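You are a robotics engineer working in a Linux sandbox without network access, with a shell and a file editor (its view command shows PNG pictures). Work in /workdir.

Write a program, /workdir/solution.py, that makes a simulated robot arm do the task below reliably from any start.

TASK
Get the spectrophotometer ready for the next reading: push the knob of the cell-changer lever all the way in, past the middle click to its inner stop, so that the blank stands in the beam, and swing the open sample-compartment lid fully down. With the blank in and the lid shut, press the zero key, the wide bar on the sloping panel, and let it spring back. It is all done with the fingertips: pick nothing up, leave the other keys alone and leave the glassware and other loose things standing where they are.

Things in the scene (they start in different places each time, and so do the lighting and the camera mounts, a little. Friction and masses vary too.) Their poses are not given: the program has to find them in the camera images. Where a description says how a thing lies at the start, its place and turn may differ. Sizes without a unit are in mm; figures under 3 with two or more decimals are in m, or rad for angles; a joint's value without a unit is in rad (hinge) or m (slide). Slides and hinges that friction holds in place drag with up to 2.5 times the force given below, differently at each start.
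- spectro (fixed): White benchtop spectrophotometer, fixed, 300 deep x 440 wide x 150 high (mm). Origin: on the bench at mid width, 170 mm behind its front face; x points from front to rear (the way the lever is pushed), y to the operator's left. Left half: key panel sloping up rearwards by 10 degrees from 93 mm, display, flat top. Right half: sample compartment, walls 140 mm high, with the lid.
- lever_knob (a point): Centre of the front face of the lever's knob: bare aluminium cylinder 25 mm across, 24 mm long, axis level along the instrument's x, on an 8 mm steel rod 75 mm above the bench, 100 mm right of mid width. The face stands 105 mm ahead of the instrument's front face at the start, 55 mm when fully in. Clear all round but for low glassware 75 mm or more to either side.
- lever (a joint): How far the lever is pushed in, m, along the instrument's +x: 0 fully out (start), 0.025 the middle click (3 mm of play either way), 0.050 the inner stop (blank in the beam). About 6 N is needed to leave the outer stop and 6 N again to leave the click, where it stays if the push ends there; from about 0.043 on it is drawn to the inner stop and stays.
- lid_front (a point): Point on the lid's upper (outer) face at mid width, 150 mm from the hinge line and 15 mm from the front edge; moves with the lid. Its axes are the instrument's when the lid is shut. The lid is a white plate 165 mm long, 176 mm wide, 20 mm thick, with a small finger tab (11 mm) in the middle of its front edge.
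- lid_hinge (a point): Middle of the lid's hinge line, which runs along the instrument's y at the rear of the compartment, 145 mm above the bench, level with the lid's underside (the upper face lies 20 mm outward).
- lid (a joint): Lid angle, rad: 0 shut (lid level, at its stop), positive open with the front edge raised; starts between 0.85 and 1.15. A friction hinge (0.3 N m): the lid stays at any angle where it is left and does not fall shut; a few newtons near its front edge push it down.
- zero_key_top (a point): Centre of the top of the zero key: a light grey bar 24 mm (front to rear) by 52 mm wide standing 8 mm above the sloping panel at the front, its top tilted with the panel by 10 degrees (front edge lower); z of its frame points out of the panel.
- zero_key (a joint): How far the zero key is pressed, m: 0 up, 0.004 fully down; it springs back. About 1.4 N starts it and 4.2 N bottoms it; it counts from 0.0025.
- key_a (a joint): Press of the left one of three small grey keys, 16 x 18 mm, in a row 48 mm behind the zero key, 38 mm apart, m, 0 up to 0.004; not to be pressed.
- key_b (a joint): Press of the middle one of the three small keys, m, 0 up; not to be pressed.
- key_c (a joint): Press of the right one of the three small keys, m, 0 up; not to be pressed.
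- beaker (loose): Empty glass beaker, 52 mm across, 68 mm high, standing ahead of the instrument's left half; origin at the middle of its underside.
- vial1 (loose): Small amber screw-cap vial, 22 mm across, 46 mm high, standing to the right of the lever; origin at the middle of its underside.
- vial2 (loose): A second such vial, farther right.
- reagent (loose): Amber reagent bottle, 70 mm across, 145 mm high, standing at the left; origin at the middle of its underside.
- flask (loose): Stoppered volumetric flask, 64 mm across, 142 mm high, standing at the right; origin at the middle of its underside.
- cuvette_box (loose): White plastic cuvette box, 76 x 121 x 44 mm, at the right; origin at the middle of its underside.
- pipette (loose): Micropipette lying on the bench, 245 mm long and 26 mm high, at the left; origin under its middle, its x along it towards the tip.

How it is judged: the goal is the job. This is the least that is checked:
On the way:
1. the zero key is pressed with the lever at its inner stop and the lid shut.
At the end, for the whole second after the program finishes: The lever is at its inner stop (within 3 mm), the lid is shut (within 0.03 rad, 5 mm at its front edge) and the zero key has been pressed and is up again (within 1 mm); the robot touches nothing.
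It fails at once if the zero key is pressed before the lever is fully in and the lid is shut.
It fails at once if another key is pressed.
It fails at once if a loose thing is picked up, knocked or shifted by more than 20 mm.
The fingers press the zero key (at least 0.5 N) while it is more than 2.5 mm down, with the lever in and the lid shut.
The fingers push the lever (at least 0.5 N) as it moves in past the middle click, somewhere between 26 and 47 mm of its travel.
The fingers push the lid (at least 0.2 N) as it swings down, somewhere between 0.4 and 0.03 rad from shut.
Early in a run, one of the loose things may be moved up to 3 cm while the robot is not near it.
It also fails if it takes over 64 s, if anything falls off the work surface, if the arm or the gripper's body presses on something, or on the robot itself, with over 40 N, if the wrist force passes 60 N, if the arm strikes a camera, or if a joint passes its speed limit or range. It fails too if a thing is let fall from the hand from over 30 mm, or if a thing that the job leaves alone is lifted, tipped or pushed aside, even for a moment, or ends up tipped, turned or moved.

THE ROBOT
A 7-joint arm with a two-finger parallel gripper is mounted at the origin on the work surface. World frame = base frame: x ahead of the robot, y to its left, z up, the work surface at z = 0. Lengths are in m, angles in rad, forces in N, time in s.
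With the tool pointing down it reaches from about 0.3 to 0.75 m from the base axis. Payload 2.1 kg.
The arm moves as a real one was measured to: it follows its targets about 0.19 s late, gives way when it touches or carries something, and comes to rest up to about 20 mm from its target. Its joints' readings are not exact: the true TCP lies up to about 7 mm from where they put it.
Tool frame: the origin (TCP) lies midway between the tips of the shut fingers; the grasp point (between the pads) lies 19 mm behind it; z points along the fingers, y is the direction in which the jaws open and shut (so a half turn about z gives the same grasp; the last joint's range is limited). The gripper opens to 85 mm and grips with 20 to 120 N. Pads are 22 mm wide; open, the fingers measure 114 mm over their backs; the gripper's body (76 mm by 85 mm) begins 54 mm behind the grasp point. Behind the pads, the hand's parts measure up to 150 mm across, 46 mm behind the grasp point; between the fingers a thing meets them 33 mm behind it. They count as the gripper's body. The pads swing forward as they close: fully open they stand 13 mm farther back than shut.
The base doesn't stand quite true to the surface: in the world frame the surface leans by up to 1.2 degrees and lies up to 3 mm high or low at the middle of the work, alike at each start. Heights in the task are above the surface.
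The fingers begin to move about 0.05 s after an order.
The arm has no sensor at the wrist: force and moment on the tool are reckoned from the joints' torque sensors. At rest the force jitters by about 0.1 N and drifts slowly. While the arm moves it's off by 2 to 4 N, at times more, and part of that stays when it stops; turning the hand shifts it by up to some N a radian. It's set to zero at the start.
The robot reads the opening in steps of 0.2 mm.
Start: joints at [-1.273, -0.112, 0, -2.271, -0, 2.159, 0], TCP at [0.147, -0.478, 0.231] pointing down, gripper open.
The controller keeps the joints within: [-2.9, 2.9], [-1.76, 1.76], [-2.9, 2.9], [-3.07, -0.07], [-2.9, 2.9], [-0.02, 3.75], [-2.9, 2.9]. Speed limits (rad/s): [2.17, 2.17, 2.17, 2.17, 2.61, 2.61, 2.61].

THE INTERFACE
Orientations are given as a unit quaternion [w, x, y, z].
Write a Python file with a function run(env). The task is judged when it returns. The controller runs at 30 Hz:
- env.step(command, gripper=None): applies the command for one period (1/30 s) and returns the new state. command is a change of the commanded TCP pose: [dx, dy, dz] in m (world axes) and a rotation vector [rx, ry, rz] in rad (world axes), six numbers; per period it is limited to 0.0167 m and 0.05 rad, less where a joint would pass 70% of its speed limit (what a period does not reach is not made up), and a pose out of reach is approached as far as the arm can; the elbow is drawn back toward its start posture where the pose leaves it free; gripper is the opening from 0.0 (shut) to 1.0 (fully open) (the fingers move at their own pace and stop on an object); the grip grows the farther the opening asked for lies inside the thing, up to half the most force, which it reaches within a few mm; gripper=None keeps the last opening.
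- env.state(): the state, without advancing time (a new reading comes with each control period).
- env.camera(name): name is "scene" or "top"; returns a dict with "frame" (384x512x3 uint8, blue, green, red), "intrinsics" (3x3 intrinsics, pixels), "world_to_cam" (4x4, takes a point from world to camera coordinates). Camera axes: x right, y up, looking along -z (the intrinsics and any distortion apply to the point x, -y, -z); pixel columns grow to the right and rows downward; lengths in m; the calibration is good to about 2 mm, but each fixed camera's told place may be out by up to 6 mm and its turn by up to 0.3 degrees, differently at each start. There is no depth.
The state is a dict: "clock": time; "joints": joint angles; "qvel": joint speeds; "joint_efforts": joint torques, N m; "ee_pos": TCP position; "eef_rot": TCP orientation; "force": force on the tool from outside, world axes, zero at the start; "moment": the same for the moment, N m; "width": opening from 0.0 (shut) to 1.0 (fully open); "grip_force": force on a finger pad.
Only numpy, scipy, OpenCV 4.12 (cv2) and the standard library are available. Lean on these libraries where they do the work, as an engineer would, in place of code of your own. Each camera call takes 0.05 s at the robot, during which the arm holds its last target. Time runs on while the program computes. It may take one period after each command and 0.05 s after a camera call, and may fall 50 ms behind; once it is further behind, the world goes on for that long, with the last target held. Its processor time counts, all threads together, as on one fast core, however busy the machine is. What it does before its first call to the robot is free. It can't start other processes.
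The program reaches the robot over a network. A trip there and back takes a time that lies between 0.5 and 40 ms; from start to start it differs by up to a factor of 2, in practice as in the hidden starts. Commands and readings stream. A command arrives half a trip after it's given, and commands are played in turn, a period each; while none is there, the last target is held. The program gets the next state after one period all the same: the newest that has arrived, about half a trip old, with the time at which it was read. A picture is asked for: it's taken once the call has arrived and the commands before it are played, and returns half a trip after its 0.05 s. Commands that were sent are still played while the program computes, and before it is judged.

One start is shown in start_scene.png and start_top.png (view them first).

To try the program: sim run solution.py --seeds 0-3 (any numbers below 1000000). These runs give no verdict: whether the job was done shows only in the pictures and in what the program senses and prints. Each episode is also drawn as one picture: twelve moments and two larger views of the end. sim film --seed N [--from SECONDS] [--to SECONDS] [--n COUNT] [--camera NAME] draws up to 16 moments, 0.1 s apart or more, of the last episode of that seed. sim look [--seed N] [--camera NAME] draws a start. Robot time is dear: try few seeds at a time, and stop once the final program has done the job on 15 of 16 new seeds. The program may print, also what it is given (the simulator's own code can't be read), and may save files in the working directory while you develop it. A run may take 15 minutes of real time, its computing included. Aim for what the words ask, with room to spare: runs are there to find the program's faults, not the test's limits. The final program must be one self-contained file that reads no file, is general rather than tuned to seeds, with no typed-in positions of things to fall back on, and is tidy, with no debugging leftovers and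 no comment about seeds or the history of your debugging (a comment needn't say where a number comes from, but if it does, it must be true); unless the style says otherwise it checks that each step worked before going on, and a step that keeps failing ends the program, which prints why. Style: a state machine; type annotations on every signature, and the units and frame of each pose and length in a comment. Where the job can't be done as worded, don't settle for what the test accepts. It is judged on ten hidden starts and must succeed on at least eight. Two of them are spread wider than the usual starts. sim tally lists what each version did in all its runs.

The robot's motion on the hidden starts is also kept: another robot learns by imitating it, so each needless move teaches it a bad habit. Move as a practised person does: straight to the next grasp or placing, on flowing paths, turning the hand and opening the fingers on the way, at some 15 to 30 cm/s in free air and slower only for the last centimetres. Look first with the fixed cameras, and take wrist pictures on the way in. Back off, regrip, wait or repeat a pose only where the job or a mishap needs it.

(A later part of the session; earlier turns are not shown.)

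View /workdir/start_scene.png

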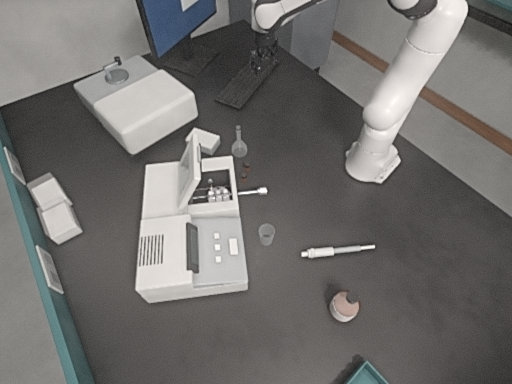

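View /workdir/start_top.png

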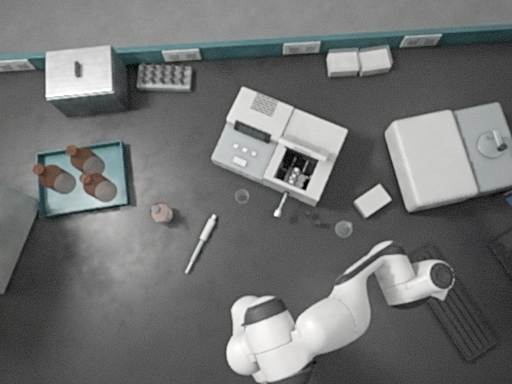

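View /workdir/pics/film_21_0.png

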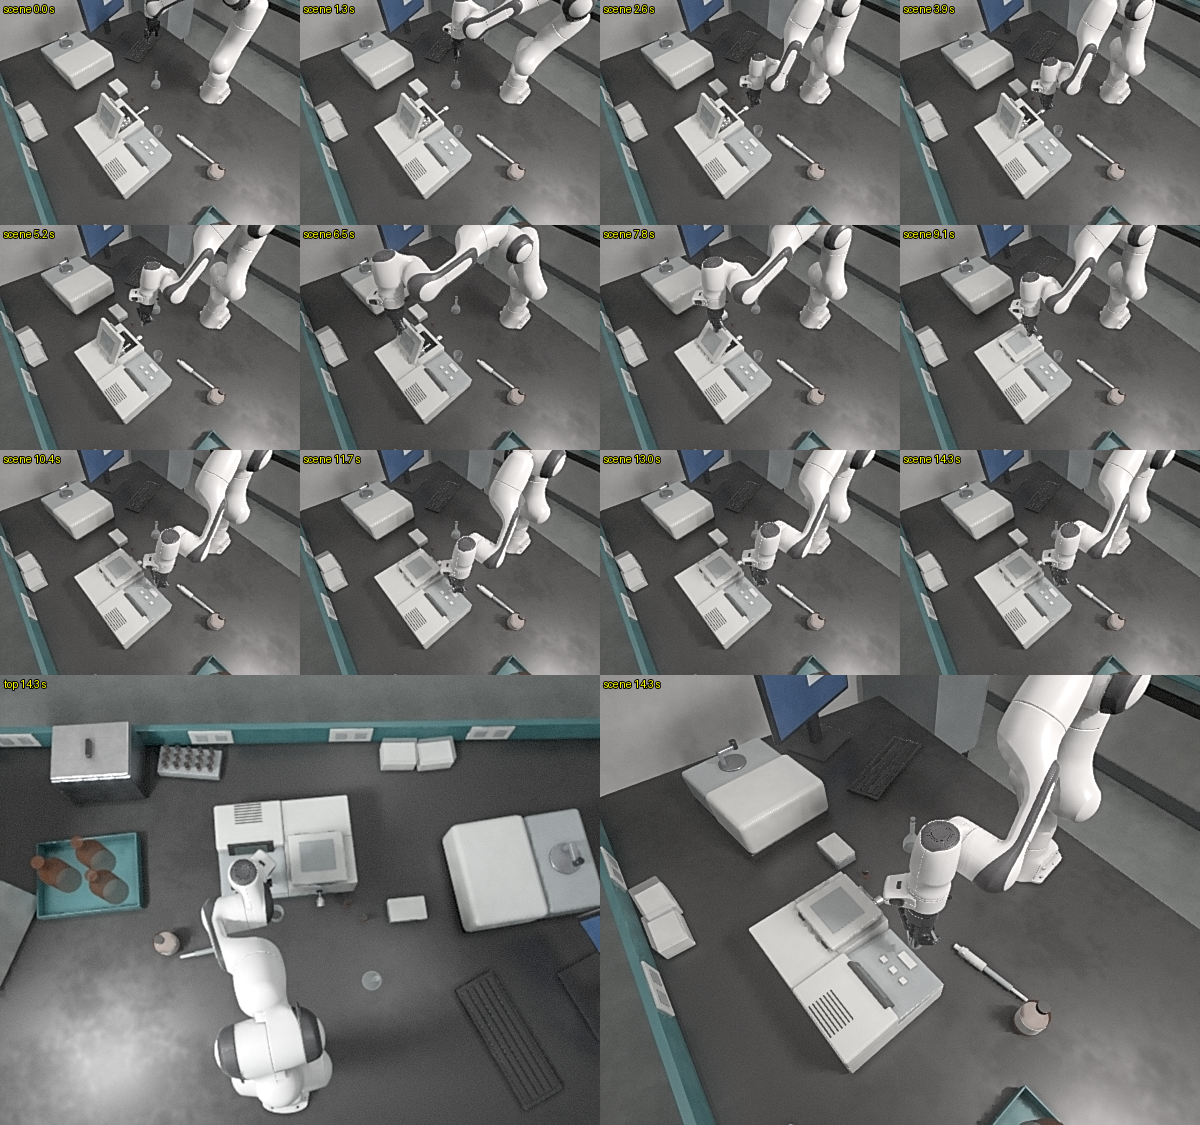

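```bash
cd /workdir; cat > ident.py <<'E'
import pickle,sys,numpy as np
from scipy.spatial.transform import Rotation as R
np.set_printoptions(precision=4,suppress=True,linewidth=200)
DH=[(0,.333,0),(0,0,-np.pi/2),(0,.316,np.pi/2),(.0825,0,np.pi/2),(-.0825,.384,-np.pi/2),(0,0,np.pi/2),(.088,0,np.pi/2)]
def frames(q):
    T=np.eye(4);o=[]
    for (a,d,al),t in zip(DH,q):
        ca,sa,c,s=np.cos(al),np.sin(al),np.cos(t),np.sin(t)
        T=T@np.array([[c,-s,0,a],[s*ca,c*ca,-sa,-sa*d],[s*sa,c*sa,ca,ca*d],[0,0,0,1]]);o.append(T)
    return o
d=pickle.load(open(f'data/r0.pkl','rb'));L=d['log']
def tool(l):
    T=np.eye(4);T[:3,:3]=R.from_quat(l['eef_rot'],scalar_first=True).as_matrix();T[:3,3]=l['ee_pos'];return np.linalg.inv(frames(l['joints'])[-1])@T
TOOL=tool(L[0])
def fk(q):
    F=frames(q);T=F[-1]@TOOL
    return T,np.array([np.r_[np.cross(f[:3,2],T[:3,3]-f[:3,3]),f[:3,2]] for f in F]).T
Q0=np.array([-1.273,-0.112,0,-2.271,0,2.159,0])
if __name__=='__main__':
    print(TOOL,tool(L[200]))
    T,_=fk(Q0); p=T[:3,3].copy(); r=R.from_matrix(T[:3,:3]); q=Q0.copy(); QT=[]
    for i,l in enumerate(L):
        p=p+l['cmd'][:3]; r=R.from_rotvec(l['cmd'][3:])*r
        for _ in range(4):
            T,J=fk(q); e=np.r_[p-T[:3,3],(r*R.from_matrix(T[:3,:3]).inv()).as_rotvec()]; Ji=np.linalg.pinv(J); q=q+Ji@e
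            q+=(np.eye(7)-Ji@J)@(L[min(i+7,len(L)-1)]['joints']-q)*.5
        QT.append(q.copy())
    QT=np.array(QT);Q=np.array([l['joints'] for l in L]);t=np.array([l['clock'] for l in L]);V=np.array([l['qvel'] for l in L]);A=np.gradient(V,t,axis=0)
    idx=np.r_[5:82,145:212,276:298,310:328,352:372]
    for dl in range(0,5):
        print('delay',dl)
        for j in range(7):
            M=np.c_[V[idx,j],A[idx,j],np.tanh(V[idx,j]/.02),np.ones(len(idx))]; y=QT[idx-dl,j]-Q[idx,j]
            c=np.linalg.lstsq(M,y,rcond=None)[0]; print(j,c,np.std(M@c-y).round(4),np.std(y).round(4))
    for i in range(0,len(L),12): print(i,Q[i],QT[i]-Q[i])
E
python3 ident.py; cat > hand.py <<'E'
import pickle,cv2,numpy as np
d=pickle.load(open('data/r0.pkl','rb'))
o=[]
for n,i,c in d['shots'][2:]:
    im=c['frame'][90:230,190:330] if n=='top' else c['frame'][130:270,170:310]
    o.append(cv2.resize(im,(700,700),interpolation=cv2.INTER_CUBIC))
cv2.imwrite('pics/hand.png',np.vstack([np.hstack(o[:2]),np.hstack(o[2:])]))
E
python3 hand.py; sim film --seed 0 --from 3.0 --to 7.4 --n 12
```

View /workdir/pics/hand.png

```text
[[ 1.      0.      0.      0.    ]
 [-0.      1.     -0.     -0.    ]
 [-0.      0.      1.      0.2804]
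 [ 0.      0.      0.      1.    ]] [[ 1.     -0.      0.      0.    ]
 [ 0.      1.     -0.     -0.    ]
 [-0.      0.      1.      0.2804]
 [ 0.      0.      0.      1.    ]]
delay 0
0 [ 0.2153  0.0182  0.0046 -0.0002] 0.0054 0.0442
1 [ 0.2468  0.0361  0.0217 -0.0046] 0.0148 0.1432
2 [ 0.1875  0.0207 -0.0018 -0.0042] 0.0062 0.0167
3 [0.2966 0.0293 0.0016 0.0048] 0.0191 0.1563
4 [ 0.1574  0.0144  0.0254 -0.0021] 0.0082 0.0436
5 [0.2155 0.0163 0.023  0.0008] 0.0148 0.1048
6 [0.2048 0.0186 0.0265 0.0002] 0.0108 0.0901
delay 1
0 [ 0.1841  0.0122  0.0046 -0.0003] 0.0048 0.0377
1 [ 0.227   0.0282  0.0191 -0.0059] 0.0127 0.129
2 [ 0.166   0.0165 -0.0023 -0.0042] 0.0061 0.0145
3 [0.2674 0.0201 0.0021 0.0041] 0.0183 0.1396
4 [ 0.1256  0.008   0.0257 -0.002 ] 0.0072 0.039
5 [ 0.185   0.0109  0.0232 -0.0002] 0.0132 0.0925
6 [0.1755 0.0123 0.0261 0.0005] 0.0097 0.0792
delay 2
0 [ 0.1522  0.007   0.0044 -0.0003] 0.0045 0.0312
1 [ 0.2041  0.0208  0.0171 -0.0069] 0.0115 0.1145
2 [ 0.1421  0.0127 -0.0026 -0.0043] 0.0061 0.0123
3 [0.2363 0.0116 0.0027 0.0036] 0.018 0.1228
4 [ 0.0918  0.0027  0.0262 -0.0019] 0.0064 0.0344
5 [ 0.1534  0.006   0.0232 -0.0011] 0.0124 0.08
6 [0.1451 0.0069 0.0257 0.0007] 0.0091 0.0683
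delay 3
0 [0.1199 0.0027 0.004  0.    ] 0.0043 0.0248
1 [ 0.1787  0.0141  0.0153 -0.0077] 0.011 0.0997
2 [ 0.1159  0.0094 -0.0029 -0.0044] 0.0062 0.0103
3 [0.2037 0.0041 0.0032 0.0032] 0.018 0.106
4 [ 0.0573 -0.0015  0.0264 -0.0017] 0.006 0.0299
5 [ 0.1207  0.0016  0.0232 -0.0017] 0.0122 0.0674
6 [0.1139 0.0023 0.0252 0.0008] 0.0089 0.0574
delay 4
0 [ 0.0871 -0.0007  0.0034  0.0005] 0.0043 0.0183
1 [ 0.151   0.0083  0.0139 -0.0082] 0.011 0.0846
2 [ 0.0877  0.0069 -0.0031 -0.0044] 0.0063 0.0085
3 [ 0.1698 -0.0024  0.0038  0.003 ] 0.0181 0.0893
4 [ 0.0232 -0.0044  0.0264 -0.0014] 0.006 0.0255
5 [ 0.0873 -0.0021  0.0231 -0.0022] 0.0124 0.0548
6 [ 0.082  -0.0016  0.0246  0.0009] 0.0091 0.0465
0 [-1.273  -0.109   0.     -2.2773  0.      2.159   0.    ] [ 0.0003 -0.006   0.002   0.0032  0.0003  0.0002  0.0021]
12 [-1.2626 -0.1184  0.0122 -2.2961  0.      2.159  -0.0197] [ 0.0549 -0.1363  0.0229 -0.1242  0.0324  0.0312 -0.0882]
24 [-1.1317 -0.3051  0.0649 -2.4797  0.0553  2.1856 -0.197 ] [ 0.12   -0.2088 -0.0066 -0.1802  0.0559  0.0583 -0.1811]
36 [-0.9059 -0.5454  0.079  -2.7077  0.1313  2.2493 -0.4792] [ 0.1467 -0.0966 -0.0098 -0.1122  0.0492  0.0865 -0.1559]
48 [-0.6581 -0.5976  0.1063 -2.8539  0.2108  2.408  -0.6761] [ 0.1151  0.1229  0.0131 -0.0361  0.0642  0.188  -0.0759]
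60 [-0.4978 -0.3412  0.1529 -2.9108  0.314   2.7485 -0.7289] [ 0.0377  0.2875  0.005   0.1086  0.0446  0.161  -0.0193]
72 [-0.4613 -0.0083  0.159  -2.7733  0.3274  2.9016 -0.7153] [ 0.013   0.0585 -0.0038  0.0684 -0.0481  0.0129  0.0768]
84 [-0.4365  0.046   0.1493 -2.6991  0.2536  2.9025 -0.6097] [ 0.0231  0.0135 -0.0168  0.0473 -0.0659 -0.0139  0.0838]
96 [-0.4118  0.0546  0.1233 -2.6724  0.1825  2.8713 -0.533 ] [ 0.0255  0.0363 -0.0044  0.0877 -0.0308 -0.0138  0.0523]
108 [-0.396   0.076   0.1112 -2.6342  0.1667  2.8439 -0.5159] [ 0.0333  0.0447  0.0008  0.0992 -0.0169  0.0214  0.0462]
120 [-0.3722  0.1201  0.1049 -2.5726  0.1558  2.8443 -0.4939] [ 0.0334  0.029  -0.0045  0.0856 -0.0256  0.0204  0.0534]
132 [-0.3577  0.1384  0.0975 -2.5445  0.1462  2.84   -0.478 ] [ 0.0015 -0.1031  0.0048 -0.0478  0.0304  0.0207 -0.0176]
144 [-0.3577 -0.0074  0.0889 -2.5906  0.1523  2.7915 -0.478 ] [-0.0013 -0.2059 -0.0102 -0.0062 -0.0023 -0.1923 -0.0021]
156 [-0.3575 -0.2444  0.0802 -2.5138  0.14    2.4628 -0.4679] [ 0.007   0.0154  0.0061  0.1766 -0.0409 -0.1758  0.0638]
168 [-0.3357 -0.1948  0.0881 -2.2149  0.0911  2.2055 -0.3807] [ 0.0244  0.2087  0.0129  0.3321 -0.0478 -0.1516  0.0828]
180 [-0.2883  0.11    0.1037 -1.7379  0.0363  2.0097 -0.2805] [ 0.0432  0.2859 -0.0058  0.3958 -0.043  -0.1239  0.059 ]
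192 [-0.246   0.4291  0.1037 -1.3722  0.0034  1.9477 -0.2338] [ 0.0096  0.0057 -0.0106 -0.0245 -0.0172  0.0485  0.0193]
204 [-0.2448  0.41    0.0923 -1.4769  0.0028  2.0403 -0.2332] [-0.0016 -0.1457 -0.0078 -0.1919 -0.0029  0.0843 -0.002 ]
216 [-0.2448  0.2548  0.0803 -1.7033  0.0027  2.1354 -0.2361] [-0.0064 -0.1092 -0.0094 -0.1615  0.0263  0.0728 -0.041 ]
228 [-0.2459  0.1641  0.0618 -1.8784  0.0256  2.2244 -0.2767] [-0.0082 -0.0796 -0.0078 -0.1271  0.041   0.0471 -0.0492]
240 [-0.2512  0.1129  0.0491 -2.0181  0.0536  2.3003 -0.3157] [-0.0038 -0.0585 -0.0054 -0.1118  0.0329  0.0585 -0.0382]
252 [-0.2516  0.0931  0.0412 -2.1374  0.0669  2.3972 -0.336 ] [-0.0042 -0.0231 -0.0012 -0.081   0.0296  0.066  -0.0346]
264 [-0.2516  0.0945  0.0392 -2.2203  0.0751  2.4821 -0.3476] [-0.0034 -0.0007  0.0016 -0.0168  0.0215  0.0246 -0.0239]
276 [-0.2349  0.0918  0.0467 -2.2305  0.0753  2.4913 -0.3338] [ 0.0603 -0.0902  0.0433 -0.0543 -0.0188 -0.0207  0.1264]
288 [-0.1125  0.0061  0.1391 -2.297   0.0412  2.4818 -0.0956] [ 0.0585 -0.046   0.042  -0.0676 -0.0637  0.0253  0.1706]
300 [-0.0212  0.0085  0.1936 -2.3828 -0.0506  2.5515  0.1339] [ 0.0051  0.0567 -0.0121  0.0031 -0.0449  0.08    0.0472]
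312 [-0.0154  0.0788  0.1762 -2.3864 -0.0756  2.636   0.1542] [ 0.0203  0.0456 -0.0176  0.0416 -0.0259  0.0297  0.0213]
324 [ 0.0103  0.1331  0.153  -2.3578 -0.0807  2.665   0.1542] [ 0.0212  0.0411 -0.0203  0.0352 -0.0258  0.0268  0.0187]
336 [ 0.0338  0.1665  0.1291 -2.3454 -0.0862  2.6832  0.1542] [ 0.0205  0.0395 -0.0216  0.0251 -0.0263  0.0385  0.0209]
348 [ 0.0496  0.1629  0.1143 -2.3454 -0.0868  2.6823  0.1542] [ 0.0027 -0.0799  0.0007  0.009   0.0198 -0.0651 -0.0124]
360 [ 0.0582  0.0577  0.1079 -2.3363 -0.0693  2.5846  0.15  ] [ 0.0099 -0.0662 -0.0056 -0.0093  0.0419 -0.0596 -0.0384]
372 [ 0.0729  0.007   0.0971 -2.3437 -0.0411  2.5284  0.1265] [ 0.0041 -0.0286 -0.0036 -0.0186  0.0322 -0.0113 -0.0356]
picture: /workdir/pics/part_0_0.png
```

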